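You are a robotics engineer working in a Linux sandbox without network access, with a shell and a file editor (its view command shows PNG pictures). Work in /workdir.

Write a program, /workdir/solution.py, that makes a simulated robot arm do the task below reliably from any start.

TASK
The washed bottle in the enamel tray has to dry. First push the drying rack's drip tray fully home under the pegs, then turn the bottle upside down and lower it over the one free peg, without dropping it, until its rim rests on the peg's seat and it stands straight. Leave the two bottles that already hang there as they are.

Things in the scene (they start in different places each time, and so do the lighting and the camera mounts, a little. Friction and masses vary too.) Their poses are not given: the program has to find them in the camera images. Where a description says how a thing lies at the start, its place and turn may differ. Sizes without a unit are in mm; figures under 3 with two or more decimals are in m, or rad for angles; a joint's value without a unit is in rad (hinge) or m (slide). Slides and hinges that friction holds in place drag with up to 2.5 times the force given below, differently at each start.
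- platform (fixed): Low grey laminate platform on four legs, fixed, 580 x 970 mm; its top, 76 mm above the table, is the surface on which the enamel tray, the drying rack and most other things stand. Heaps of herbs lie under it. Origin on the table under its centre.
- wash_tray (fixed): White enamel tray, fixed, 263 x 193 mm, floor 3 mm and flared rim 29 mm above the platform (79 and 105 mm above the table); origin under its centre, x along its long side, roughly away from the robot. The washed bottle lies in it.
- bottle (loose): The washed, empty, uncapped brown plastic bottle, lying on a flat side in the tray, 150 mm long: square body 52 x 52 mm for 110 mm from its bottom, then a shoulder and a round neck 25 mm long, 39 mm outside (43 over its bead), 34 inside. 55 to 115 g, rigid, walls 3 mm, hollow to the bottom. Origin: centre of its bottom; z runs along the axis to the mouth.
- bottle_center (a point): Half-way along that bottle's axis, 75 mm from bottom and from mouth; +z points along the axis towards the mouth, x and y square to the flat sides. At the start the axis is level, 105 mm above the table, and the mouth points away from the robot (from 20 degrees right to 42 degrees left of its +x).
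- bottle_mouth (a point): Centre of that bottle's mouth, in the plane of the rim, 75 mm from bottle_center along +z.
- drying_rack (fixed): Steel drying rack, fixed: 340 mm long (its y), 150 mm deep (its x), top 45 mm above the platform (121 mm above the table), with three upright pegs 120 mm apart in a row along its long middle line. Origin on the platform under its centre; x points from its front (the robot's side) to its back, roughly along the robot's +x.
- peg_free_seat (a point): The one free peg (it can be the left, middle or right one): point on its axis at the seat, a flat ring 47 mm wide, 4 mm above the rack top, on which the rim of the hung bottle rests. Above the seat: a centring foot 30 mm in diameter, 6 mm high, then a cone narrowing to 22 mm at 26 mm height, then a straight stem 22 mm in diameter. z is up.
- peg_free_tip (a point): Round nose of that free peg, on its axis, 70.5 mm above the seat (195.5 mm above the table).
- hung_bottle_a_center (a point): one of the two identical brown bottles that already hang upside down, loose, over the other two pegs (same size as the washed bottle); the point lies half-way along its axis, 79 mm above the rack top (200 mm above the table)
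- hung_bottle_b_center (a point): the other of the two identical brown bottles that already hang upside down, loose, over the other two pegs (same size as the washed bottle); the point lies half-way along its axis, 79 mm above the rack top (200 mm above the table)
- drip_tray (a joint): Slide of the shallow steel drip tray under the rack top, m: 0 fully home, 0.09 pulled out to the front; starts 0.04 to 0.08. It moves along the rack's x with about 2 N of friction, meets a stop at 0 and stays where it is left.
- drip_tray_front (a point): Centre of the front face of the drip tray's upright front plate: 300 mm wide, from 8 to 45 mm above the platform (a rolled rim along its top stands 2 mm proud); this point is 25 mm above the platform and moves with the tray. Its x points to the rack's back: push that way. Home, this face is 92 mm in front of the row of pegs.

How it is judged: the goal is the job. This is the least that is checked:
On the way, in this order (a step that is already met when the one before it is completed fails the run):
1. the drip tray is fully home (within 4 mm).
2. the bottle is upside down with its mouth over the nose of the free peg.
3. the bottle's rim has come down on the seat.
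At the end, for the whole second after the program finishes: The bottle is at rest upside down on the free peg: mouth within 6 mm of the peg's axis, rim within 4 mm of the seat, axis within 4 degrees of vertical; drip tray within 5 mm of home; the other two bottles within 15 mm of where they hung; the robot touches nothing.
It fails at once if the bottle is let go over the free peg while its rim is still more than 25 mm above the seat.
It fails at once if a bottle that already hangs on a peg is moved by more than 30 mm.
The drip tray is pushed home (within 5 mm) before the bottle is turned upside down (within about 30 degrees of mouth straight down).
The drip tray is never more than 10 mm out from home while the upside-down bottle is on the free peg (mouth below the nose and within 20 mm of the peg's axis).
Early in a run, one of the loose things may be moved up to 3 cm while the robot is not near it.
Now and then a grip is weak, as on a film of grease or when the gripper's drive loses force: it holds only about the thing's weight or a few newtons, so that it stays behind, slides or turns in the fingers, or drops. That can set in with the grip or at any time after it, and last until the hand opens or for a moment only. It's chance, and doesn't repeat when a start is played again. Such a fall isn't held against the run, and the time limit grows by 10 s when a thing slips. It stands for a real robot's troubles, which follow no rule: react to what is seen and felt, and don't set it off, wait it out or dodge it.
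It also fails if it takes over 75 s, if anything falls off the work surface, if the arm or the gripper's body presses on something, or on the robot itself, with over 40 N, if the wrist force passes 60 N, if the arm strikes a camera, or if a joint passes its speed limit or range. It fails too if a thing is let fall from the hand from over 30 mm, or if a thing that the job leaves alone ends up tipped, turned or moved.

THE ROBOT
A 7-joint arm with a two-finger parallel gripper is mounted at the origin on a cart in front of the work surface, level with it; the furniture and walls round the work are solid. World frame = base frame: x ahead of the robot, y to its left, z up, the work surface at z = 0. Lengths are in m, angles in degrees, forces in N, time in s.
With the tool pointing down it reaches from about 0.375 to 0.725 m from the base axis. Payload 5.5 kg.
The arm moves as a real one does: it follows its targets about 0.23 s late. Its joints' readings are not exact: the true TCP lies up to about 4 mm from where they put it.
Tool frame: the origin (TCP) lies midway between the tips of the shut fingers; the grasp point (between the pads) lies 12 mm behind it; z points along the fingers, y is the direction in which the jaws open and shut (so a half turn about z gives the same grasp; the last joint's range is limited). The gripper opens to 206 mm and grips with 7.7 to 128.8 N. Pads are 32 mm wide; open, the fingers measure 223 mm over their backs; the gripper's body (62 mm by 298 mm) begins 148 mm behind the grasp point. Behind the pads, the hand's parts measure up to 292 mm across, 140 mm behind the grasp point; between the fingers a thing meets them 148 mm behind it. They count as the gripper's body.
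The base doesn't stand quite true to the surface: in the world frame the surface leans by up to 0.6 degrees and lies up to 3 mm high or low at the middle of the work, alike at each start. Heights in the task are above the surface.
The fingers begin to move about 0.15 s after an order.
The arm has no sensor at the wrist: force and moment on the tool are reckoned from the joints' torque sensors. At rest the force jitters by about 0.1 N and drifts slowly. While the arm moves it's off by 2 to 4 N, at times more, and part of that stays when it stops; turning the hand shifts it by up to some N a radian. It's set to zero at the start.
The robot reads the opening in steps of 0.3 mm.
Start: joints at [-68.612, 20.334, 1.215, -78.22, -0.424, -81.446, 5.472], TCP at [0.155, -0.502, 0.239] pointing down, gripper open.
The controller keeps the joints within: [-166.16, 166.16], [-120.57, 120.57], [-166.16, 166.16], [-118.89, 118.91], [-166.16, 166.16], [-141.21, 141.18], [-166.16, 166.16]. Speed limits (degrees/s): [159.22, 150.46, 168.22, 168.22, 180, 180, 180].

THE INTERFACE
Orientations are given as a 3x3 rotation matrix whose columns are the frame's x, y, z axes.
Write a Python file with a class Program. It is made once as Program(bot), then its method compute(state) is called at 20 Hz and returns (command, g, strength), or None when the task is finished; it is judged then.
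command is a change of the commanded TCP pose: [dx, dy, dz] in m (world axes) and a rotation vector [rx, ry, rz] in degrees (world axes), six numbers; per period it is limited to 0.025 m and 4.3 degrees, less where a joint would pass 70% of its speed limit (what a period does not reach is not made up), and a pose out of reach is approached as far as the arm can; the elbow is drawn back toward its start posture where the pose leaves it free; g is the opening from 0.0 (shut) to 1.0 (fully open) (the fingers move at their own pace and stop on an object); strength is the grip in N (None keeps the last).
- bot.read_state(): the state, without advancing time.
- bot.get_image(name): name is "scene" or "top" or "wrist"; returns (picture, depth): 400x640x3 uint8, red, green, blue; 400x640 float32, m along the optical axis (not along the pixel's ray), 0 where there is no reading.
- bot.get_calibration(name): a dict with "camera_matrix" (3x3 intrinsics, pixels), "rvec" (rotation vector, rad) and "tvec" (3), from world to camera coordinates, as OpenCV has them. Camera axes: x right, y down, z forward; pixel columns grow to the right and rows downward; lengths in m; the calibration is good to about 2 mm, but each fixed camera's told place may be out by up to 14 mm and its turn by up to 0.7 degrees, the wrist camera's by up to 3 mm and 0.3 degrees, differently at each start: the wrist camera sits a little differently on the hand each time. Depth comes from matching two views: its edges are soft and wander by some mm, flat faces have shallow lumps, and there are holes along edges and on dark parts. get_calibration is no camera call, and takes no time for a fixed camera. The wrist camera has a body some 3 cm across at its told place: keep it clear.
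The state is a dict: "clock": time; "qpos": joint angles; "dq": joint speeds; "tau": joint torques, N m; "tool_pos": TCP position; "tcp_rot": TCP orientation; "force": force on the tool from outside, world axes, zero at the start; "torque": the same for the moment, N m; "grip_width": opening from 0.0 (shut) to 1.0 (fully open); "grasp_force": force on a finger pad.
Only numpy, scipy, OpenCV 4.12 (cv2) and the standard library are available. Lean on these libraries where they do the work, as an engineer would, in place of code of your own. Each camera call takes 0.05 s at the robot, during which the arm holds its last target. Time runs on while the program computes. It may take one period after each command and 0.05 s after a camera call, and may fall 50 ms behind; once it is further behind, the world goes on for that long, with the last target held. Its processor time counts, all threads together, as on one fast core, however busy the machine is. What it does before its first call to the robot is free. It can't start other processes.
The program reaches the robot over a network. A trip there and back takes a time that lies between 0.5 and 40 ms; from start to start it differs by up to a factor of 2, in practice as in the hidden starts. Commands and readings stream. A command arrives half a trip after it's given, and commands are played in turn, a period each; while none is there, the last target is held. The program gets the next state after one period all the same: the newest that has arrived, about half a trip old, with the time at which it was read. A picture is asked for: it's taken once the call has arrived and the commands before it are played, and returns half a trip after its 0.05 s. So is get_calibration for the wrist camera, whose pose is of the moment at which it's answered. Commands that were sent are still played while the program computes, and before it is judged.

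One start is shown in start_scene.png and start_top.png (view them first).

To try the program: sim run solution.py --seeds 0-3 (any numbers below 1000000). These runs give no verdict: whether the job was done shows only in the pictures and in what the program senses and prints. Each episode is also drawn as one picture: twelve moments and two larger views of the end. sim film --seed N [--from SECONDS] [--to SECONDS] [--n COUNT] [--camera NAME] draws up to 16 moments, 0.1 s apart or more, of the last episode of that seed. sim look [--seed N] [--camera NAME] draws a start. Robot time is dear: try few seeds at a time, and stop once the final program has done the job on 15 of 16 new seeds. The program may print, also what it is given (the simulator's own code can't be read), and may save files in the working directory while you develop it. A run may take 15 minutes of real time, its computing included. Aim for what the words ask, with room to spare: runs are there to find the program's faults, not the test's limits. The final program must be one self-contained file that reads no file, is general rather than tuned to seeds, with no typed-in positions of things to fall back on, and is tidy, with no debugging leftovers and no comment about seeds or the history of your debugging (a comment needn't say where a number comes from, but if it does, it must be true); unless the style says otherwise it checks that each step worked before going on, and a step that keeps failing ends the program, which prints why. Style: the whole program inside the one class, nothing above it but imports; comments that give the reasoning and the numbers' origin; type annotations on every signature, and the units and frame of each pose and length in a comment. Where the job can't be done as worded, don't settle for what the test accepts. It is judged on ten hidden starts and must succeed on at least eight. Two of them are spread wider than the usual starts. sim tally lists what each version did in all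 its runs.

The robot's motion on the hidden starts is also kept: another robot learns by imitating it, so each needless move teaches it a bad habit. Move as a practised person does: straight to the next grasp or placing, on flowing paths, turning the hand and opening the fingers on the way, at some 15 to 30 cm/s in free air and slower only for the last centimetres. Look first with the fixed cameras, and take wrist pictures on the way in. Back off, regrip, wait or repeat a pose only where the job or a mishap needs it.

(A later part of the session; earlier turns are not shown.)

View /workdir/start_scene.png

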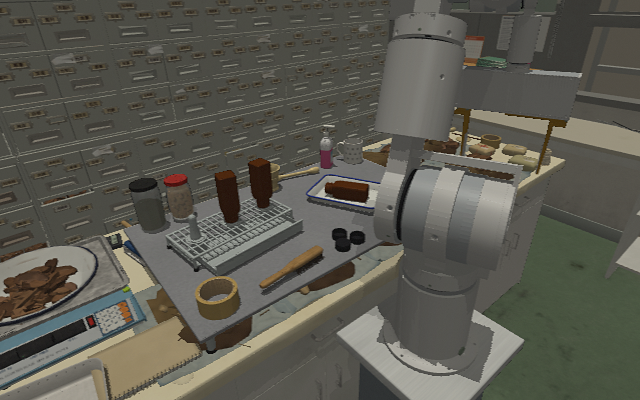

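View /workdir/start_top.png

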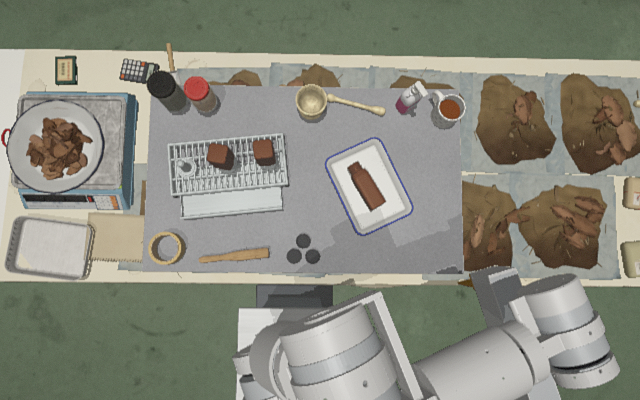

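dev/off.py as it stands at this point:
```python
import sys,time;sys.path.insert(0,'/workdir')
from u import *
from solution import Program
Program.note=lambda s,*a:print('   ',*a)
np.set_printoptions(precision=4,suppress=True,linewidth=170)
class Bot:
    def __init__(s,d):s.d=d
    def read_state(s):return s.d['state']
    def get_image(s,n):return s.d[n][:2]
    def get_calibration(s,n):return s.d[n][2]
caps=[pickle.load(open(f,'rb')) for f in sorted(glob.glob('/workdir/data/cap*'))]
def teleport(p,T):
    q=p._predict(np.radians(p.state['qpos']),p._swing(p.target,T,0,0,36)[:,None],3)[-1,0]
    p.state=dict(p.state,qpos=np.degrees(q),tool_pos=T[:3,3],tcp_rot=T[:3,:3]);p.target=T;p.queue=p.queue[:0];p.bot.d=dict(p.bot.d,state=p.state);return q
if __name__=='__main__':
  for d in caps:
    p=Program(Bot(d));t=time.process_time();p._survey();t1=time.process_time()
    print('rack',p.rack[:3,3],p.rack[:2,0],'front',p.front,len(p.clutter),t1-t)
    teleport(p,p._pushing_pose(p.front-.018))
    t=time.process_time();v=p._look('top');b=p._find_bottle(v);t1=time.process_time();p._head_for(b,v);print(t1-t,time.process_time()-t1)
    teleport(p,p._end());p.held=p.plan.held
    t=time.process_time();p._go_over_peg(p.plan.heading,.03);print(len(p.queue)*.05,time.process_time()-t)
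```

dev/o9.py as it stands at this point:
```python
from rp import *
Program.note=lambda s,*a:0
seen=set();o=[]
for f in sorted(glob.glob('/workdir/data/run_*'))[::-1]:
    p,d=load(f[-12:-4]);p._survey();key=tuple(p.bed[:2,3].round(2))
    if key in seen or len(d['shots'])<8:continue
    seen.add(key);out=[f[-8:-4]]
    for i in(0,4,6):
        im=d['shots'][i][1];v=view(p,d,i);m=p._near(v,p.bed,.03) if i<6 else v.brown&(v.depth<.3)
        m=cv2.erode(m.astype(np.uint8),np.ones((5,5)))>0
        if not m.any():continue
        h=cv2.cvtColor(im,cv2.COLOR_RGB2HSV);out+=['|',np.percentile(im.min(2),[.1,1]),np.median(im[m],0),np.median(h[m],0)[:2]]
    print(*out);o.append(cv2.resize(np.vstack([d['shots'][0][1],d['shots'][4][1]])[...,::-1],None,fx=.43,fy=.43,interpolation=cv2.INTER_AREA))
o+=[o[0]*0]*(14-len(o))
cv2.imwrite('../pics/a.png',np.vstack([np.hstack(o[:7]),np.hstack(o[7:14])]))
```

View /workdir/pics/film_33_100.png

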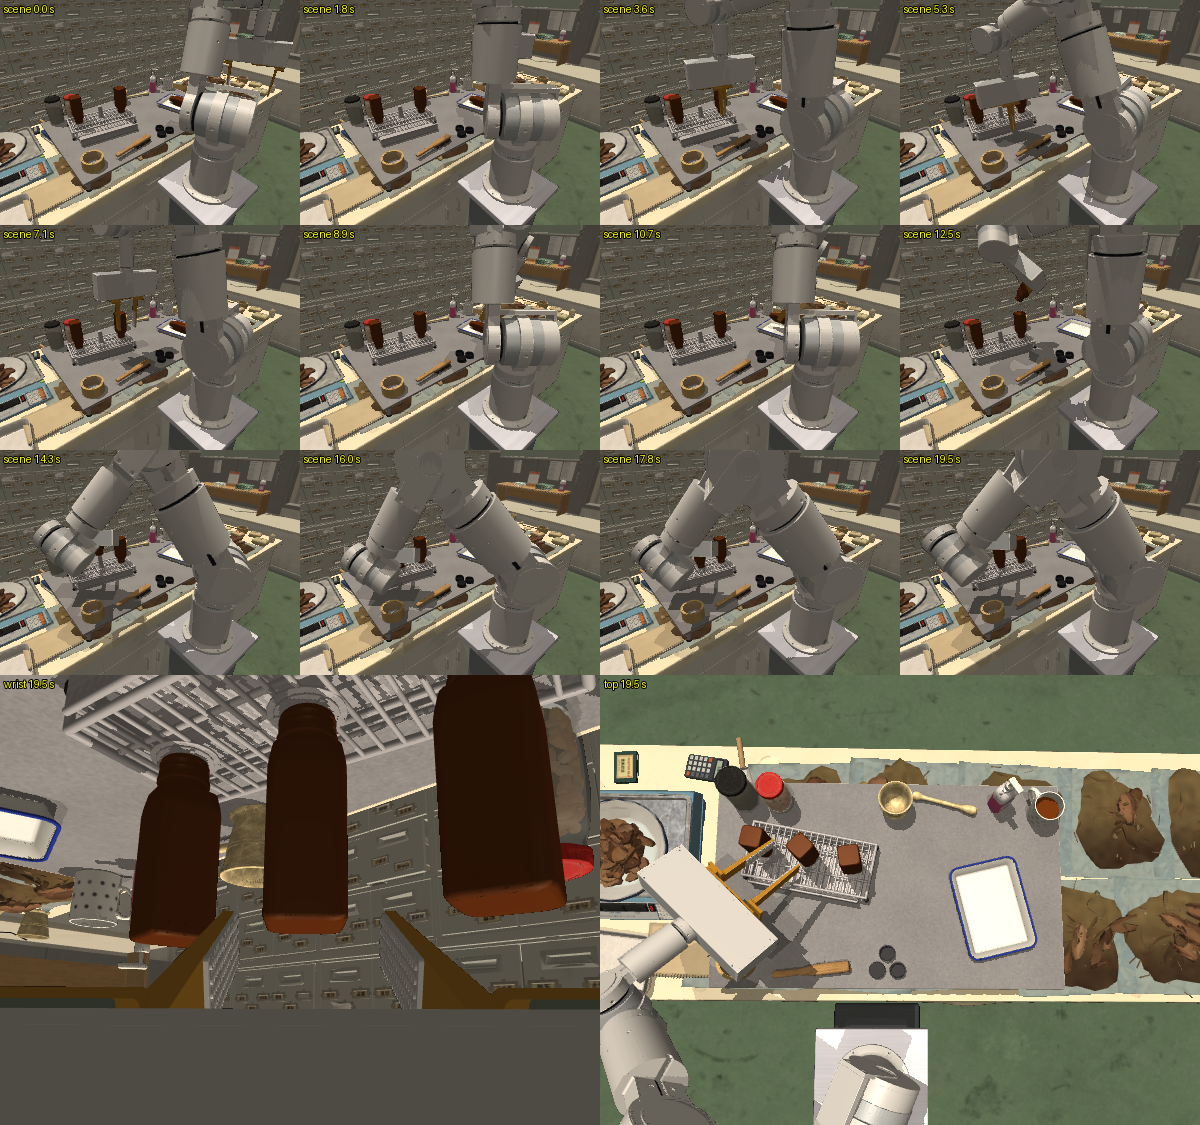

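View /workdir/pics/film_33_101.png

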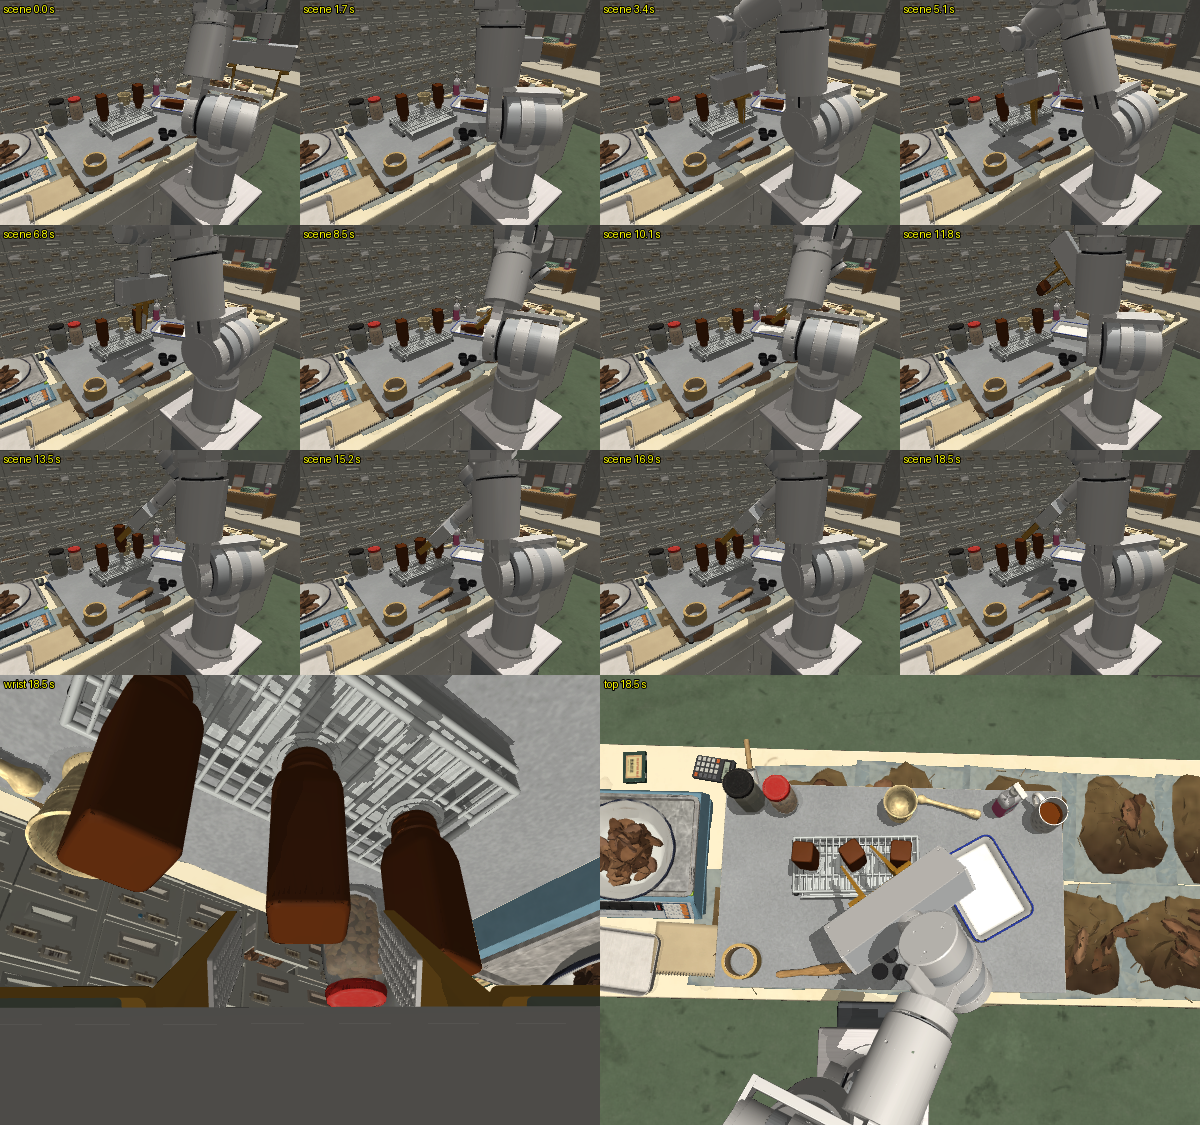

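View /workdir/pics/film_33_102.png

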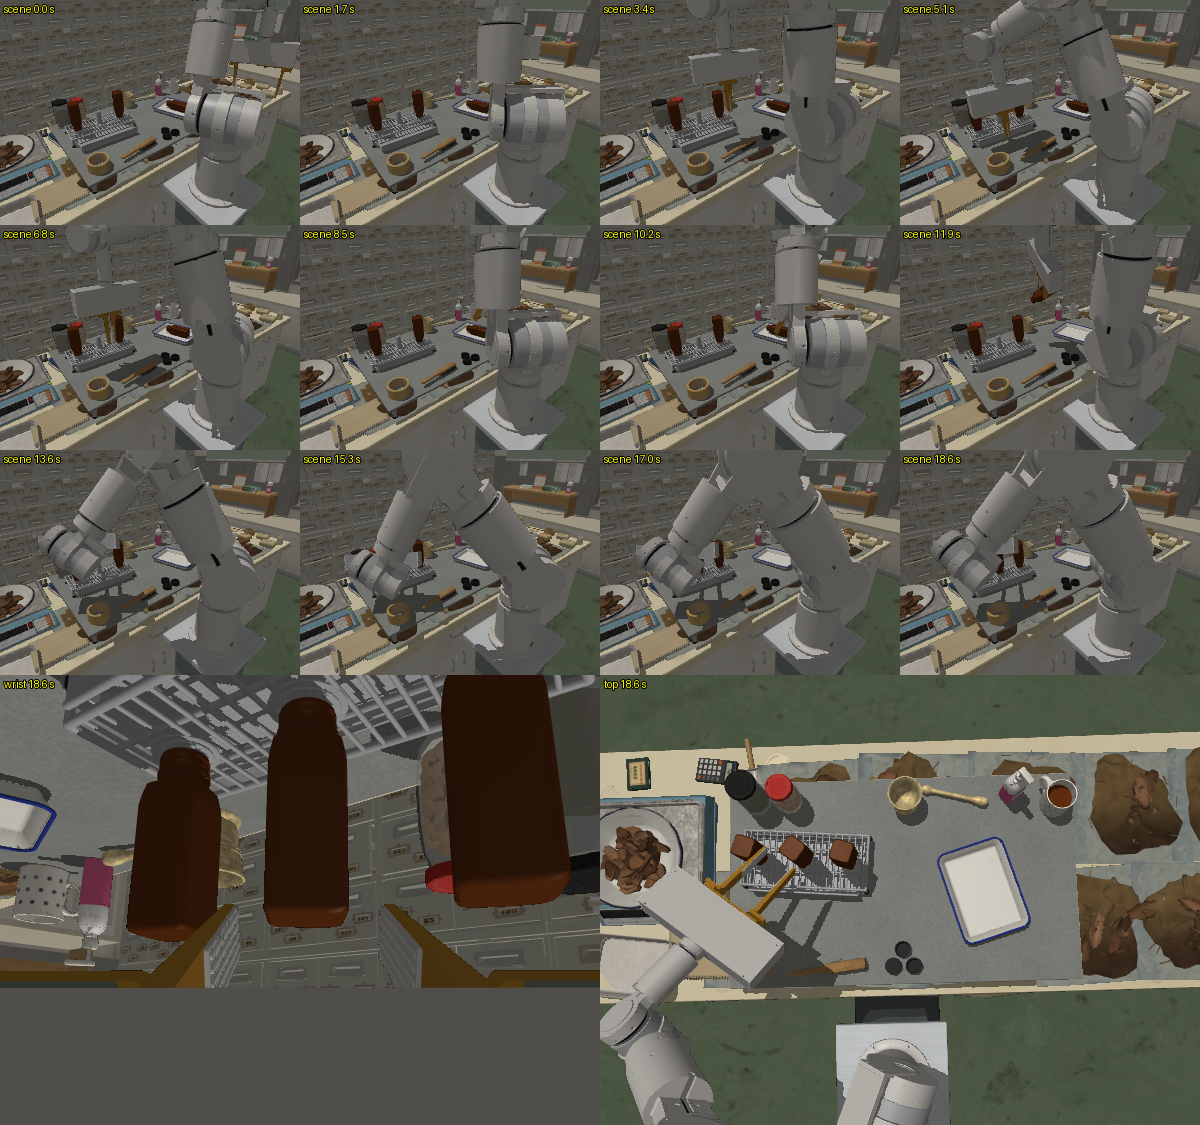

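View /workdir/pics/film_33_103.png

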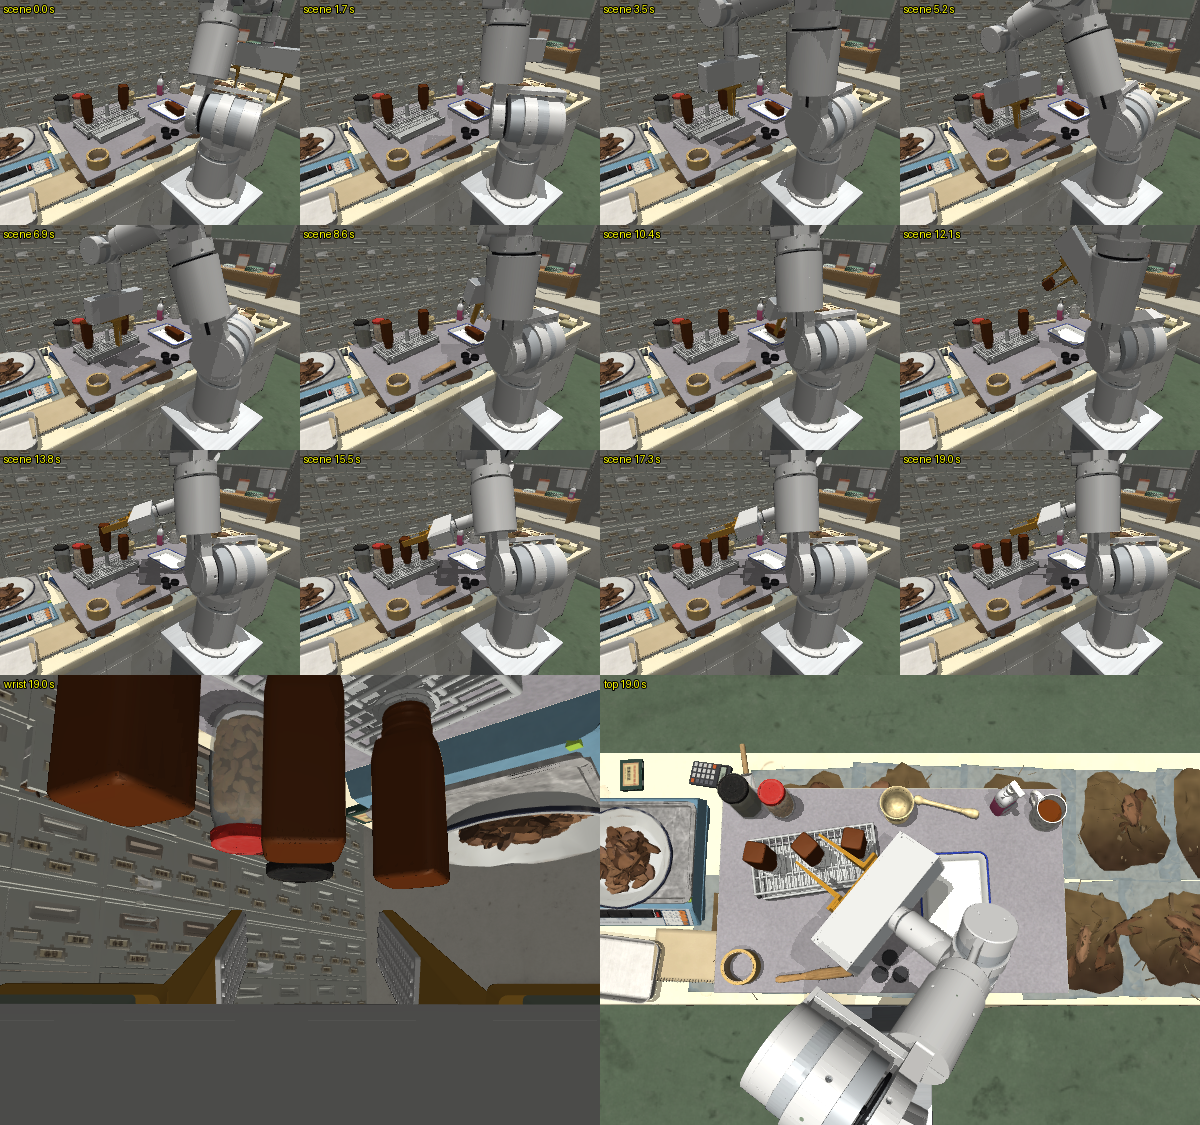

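```bash
cd /workdir && sim run solution.py --seeds 104-109
```

```text
seed 104: ran (18.77 s, 0.23 s of it while the program computed)
  peaks (forces smoothed over 0.04 s; joint_speed as a share of its limit): {'wrist_N': 16.03, 'joint_speed': 0.36}
  printed:
    Done: the drip tray is home and the bottle stands on the free peg.
seed 105: ran (20.13 s, 0.15 s of it while the program computed)
  peaks (forces smoothed over 0.04 s; joint_speed as a share of its limit): {'wrist_N': 15.87, 'joint_speed': 0.55}
  printed:
    Done: the drip tray is home and the bottle stands on the free peg.
seed 106: ran (18.06 s, 0.2 s of it while the program computed)
  peaks (forces smoothed over 0.04 s; joint_speed as a share of its limit): {'wrist_N': 16.89, 'joint_speed': 0.3}
  printed:
    Done: the drip tray is home and the bottle stands on the free peg.
seed 107: ran (17.87 s, 0.12 s of it while the program computed)
  peaks (forces smoothed over 0.04 s; joint_speed as a share of its limit): {'wrist_N': 17.62, 'joint_speed': 0.45}
  printed:
    Done: the drip tray is home and the bottle stands on the free peg.
seed 108: ran (19.92 s, 0.12 s of it while the program computed)
  peaks (forces smoothed over 0.04 s; joint_speed as a share of its limit): {'wrist_N': 14.08, 'joint_speed': 0.29}
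  printed:
    Done: the drip tray is home and the bottle stands on the free peg.
seed 109: ran (17.62 s, 0.11 s of it while the program computed)
  peaks (forces smoothed over 0.04 s; joint_speed as a share of its limit): {'wrist_N': 17.57, 'joint_speed': 0.3}
  printed:
    Done: the drip tray is home and the bottle stands on the free peg.
seed 104 drawn, picture: /workdir/pics/film_39_104.png
seed 105 drawn, picture: /workdir/pics/film_39_105.png
seed 106 drawn, picture: /workdir/pics/film_39_106.png
seed 107 drawn, picture: /workdir/pics/film_39_107.png
seed 108 drawn, picture: /workdir/pics/film_39_108.png
seed 109 drawn, picture: /workdir/pics/film_39_109.png
6 run
```

```bash
cd /workdir && cat > dev/ends.py <<'E'
import sys,cv2,numpy as np,glob
rows=[]
for s in sys.argv[1:]:
    im=cv2.imread(sorted(glob.glob(f'/workdir/pics/film_*_{s}.png'))[-1]);r=cv2.resize(im[675:],None,fx=.75,fy=.75,interpolation=cv2.INTER_AREA)
    cv2.putText(r,s,(380,320),0,1,(0,255,255),2);rows.append(r)
cv2.imwrite('/workdir/pics/ends.png',np.vstack([np.hstack(rows[i:i+2]) for i in range(0,len(rows),2)]))
E
python3 dev/ends.py 104 105 106 107 108 109
```

View /workdir/pics/ends.png

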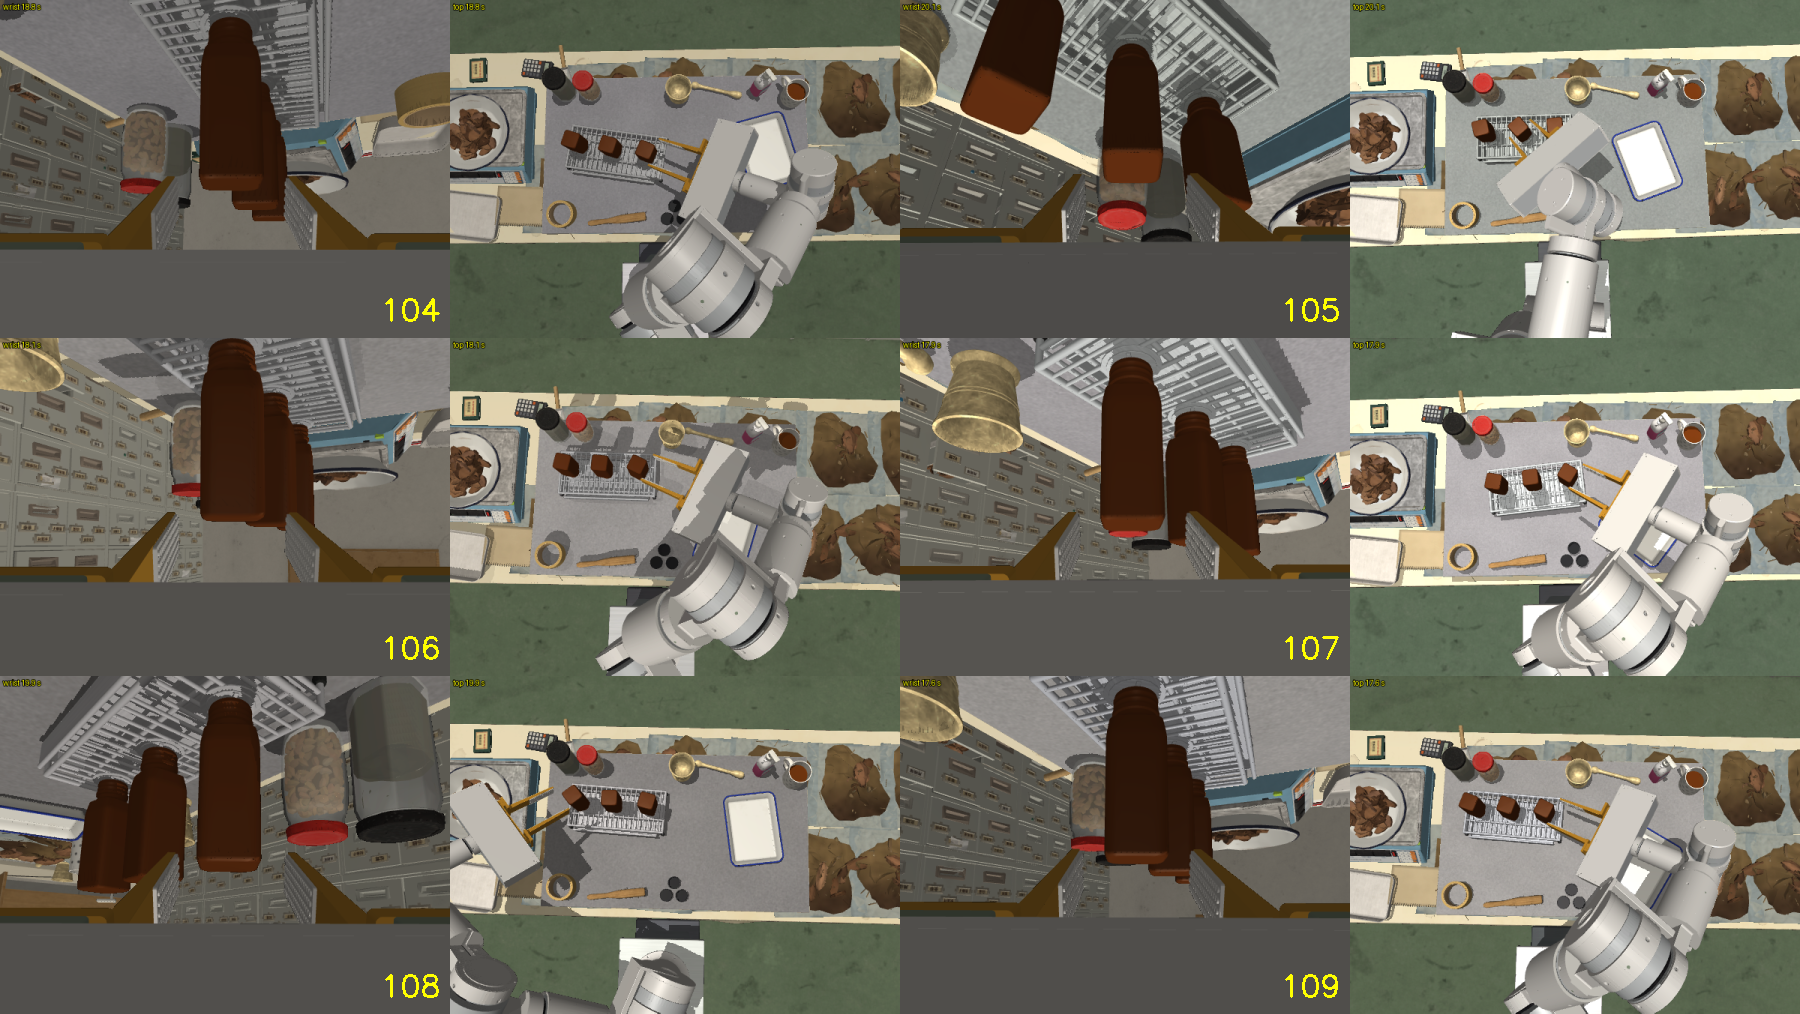

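```bash
cd /workdir && sim run solution.py --seeds 110-115 && python3 dev/ends.py 110 111 112 113 114 115
```

View /workdir/pics/ends.png

```text
seed 110: ran (19.49 s, 0.07 s of it while the program computed)
  peaks (forces smoothed over 0.04 s; joint_speed as a share of its limit): {'wrist_N': 17.78, 'joint_speed': 0.35}
  printed:
    Done: the drip tray is home and the bottle stands on the free peg.
seed 111: ran (18.26 s, 0.13 s of it while the program computed)
  peaks (forces smoothed over 0.04 s; joint_speed as a share of its limit): {'wrist_N': 19.83, 'joint_speed': 0.54}
  printed:
    Done: the drip tray is home and the bottle stands on the free peg.
seed 112: ran (19.12 s, 0.13 s of it while the program computed)
  peaks (forces smoothed over 0.04 s; joint_speed as a share of its limit): {'wrist_N': 18.05, 'joint_speed': 0.43}
  printed:
    Done: the drip tray is home and the bottle stands on the free peg.
seed 113: ran (17.79 s, 0.18 s of it while the program computed)
  peaks (forces smoothed over 0.04 s; joint_speed as a share of its limit): {'wrist_N': 13.94, 'joint_speed': 0.42}
  printed:
    Done: the drip tray is home and the bottle stands on the free peg.
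seed 114: ran (18.21 s, 0.12 s of it while the program computed)
  peaks (forces smoothed over 0.04 s; joint_speed as a share of its limit): {'wrist_N': 16.83, 'joint_speed': 0.39}
  printed:
    Done: the drip tray is home and the bottle stands on the free peg.
seed 115: ran (18.82 s, 0.12 s of it while the program computed)
  peaks (forces smoothed over 0.04 s; joint_speed as a share of its limit): {'wrist_N': 20.57, 'joint_speed': 0.27}
  printed:
    Done: the drip tray is home and the bottle stands on the free peg.
seed 110 drawn, picture: /workdir/pics/film_45_110.png
seed 111 drawn, picture: /workdir/pics/film_45_111.png
seed 112 drawn, picture: /workdir/pics/film_45_112.png
seed 113 drawn, picture: /workdir/pics/film_45_113.png
seed 114 drawn, picture: /workdir/pics/film_45_114.png
seed 115 drawn, picture: /workdir/pics/film_45_115.png
6 run
```

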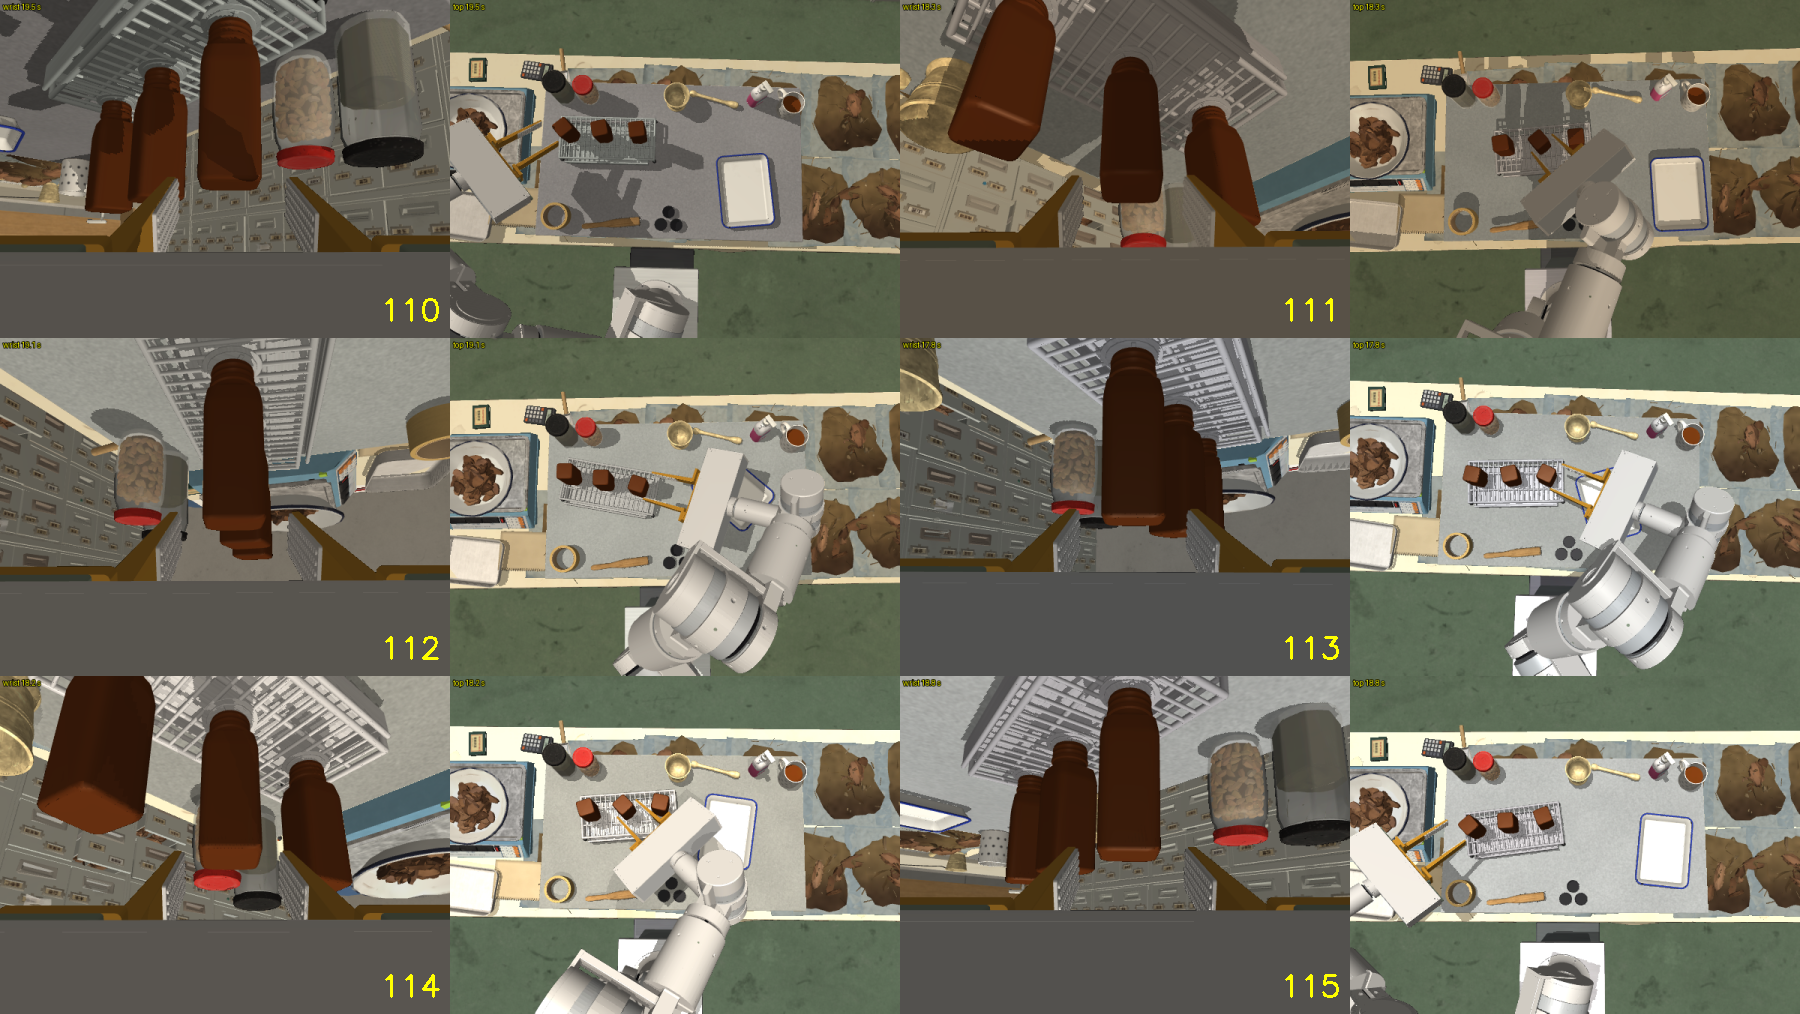

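```bash
cd /workdir/dev && export OMP_NUM_THREADS=1 && cat > o9.py <<'E'
from off import *
def play(p,gen):
    n=0
    for c in gen:
        T=p.target;q=p._predict(np.radians(p.state['qpos']),np.array([p._hand(),T])[:,None],1)[-1,0]
        w=max(p.opening,.052 if p.held is not None else 0)
        p.state=dict(p.state,qpos=np.degrees(q),tool_pos=T[:3,3],tcp_rot=T[:3,:3],grip_width=w/.206);p.bot.d=dict(p.bot.d,state=p.state);n+=1
    return n*.05
for d in caps:
  for k in (10,35,999):
    p=Program(Bot(d));play(p,p._survey());teleport(p,p._moved(p._pushing_pose(-.11),.08*p.UP))
    p._head_for(p.bed,p._look('top'));teleport(p,p._end());p.picked=p.target;p.held=p.plan.held;p.opening=0;p.state['grip_width']=.052/.206
    p._go_over_peg(p.plan.heading,.03);play(p,p._wait(min(k,len(p.queue))))
    t=play(p,p._recover());print(k,round(t,2),(p.bottle[:3,3]-p.bed[:3,3]).round(4),p.held is None)
E
python3 o9.py; cd ..; sim tally; grep -n -i -E 'seed|debug|note\(|open\(.\S*\.|pickle' solution.py
```

```text
10 3.05 [-0.  0. -0.] True
35 4.3 [-0.  0. -0.] True
999 5.15 [-0.  0. -0.] True
10 3.0 [0. 0. 0.] True
35 4.4 [0. 0. 0.] True
999 5.45 [0. 0. 0.] True
10 3.0 [0. 0. 0.] True
35 4.3 [0. 0. 0.] True
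999 5.25 [0. 0. 0.] True
10 3.0 [ 0.  0. -0.] True
35 4.35 [ 0.  0. -0.] True
999 5.4 [ 0.  0. -0.] True
10 2.95 [0. 0. 0.] True
35 4.35 [0. 0. 0.] True
999 4.95 [0. 0. 0.] True
10 3.05 [0. 0. 0.] True
35 4.4 [-0.  0.  0.] True
999 5.9 [0. 0. 0.] True
versions 1-2: 7 runs
version 3, dev/dbg.py: 1 runs, on seeds 0; peak wrist force 36 N, highest fall 0 mm, largest shift of a thing to be left alone 0 mm
version 4, dev/dbg.py: 4 runs, on seeds 1-4; peak wrist force 21 N, highest fall 0 mm, largest shift of a thing to be left alone 0 mm
version 5, dev/dbg.py: 4 runs, on seeds 1-4; peak wrist force 42 N, highest fall 0 mm, largest shift of a thing to be left alone 0 mm
version 6, dev/dbg.py: 6 runs, on seeds 1,5-9; peak wrist force 21 N, highest fall 0 mm, largest shift of a thing to be left alone 0 mm
version 7, dev/dbg.py: 1 runs, on seeds 10; peak wrist force 19 N, highest fall 0 mm, largest shift of a thing to be left alone 0 mm
version 8, dev/dbg.py: 1 runs, on seeds 11; peak wrist force 20 N, highest fall 0 mm, largest shift of a thing to be left alone 0 mm
version 9, dev/dbg.py: 1 runs, on seeds 12; peak wrist force 17 N, highest fall 193 mm, largest shift of a thing to be left alone 0 mm
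version 10, dev/dbg.py: 1 runs, on seeds 13; peak wrist force 26 N, highest fall 8 mm, largest shift of a thing to be left alone 0 mm
version 11, dev/dbg.py: 1 runs, on seeds 14; peak wrist force 31 N, highest fall 2 mm, largest shift of a thing to be left alone 0 mm
version 12, dev/dbg.py: 1 runs, on seeds 15; peak wrist force 22 N, highest fall 2 mm, largest shift of a thing to be left alone 0 mm
version 13, dev/dbg.py: 1 runs, on seeds 6; peak wrist force 22 N, highest fall 80 mm, largest shift of a thing to be left alone 2 mm
version 14, solution.py as it stands: 16 runs, on seeds 100-115; peak wrist force 23 N, highest fall 0 mm, largest shift of a thing to be left alone 0 mm
```

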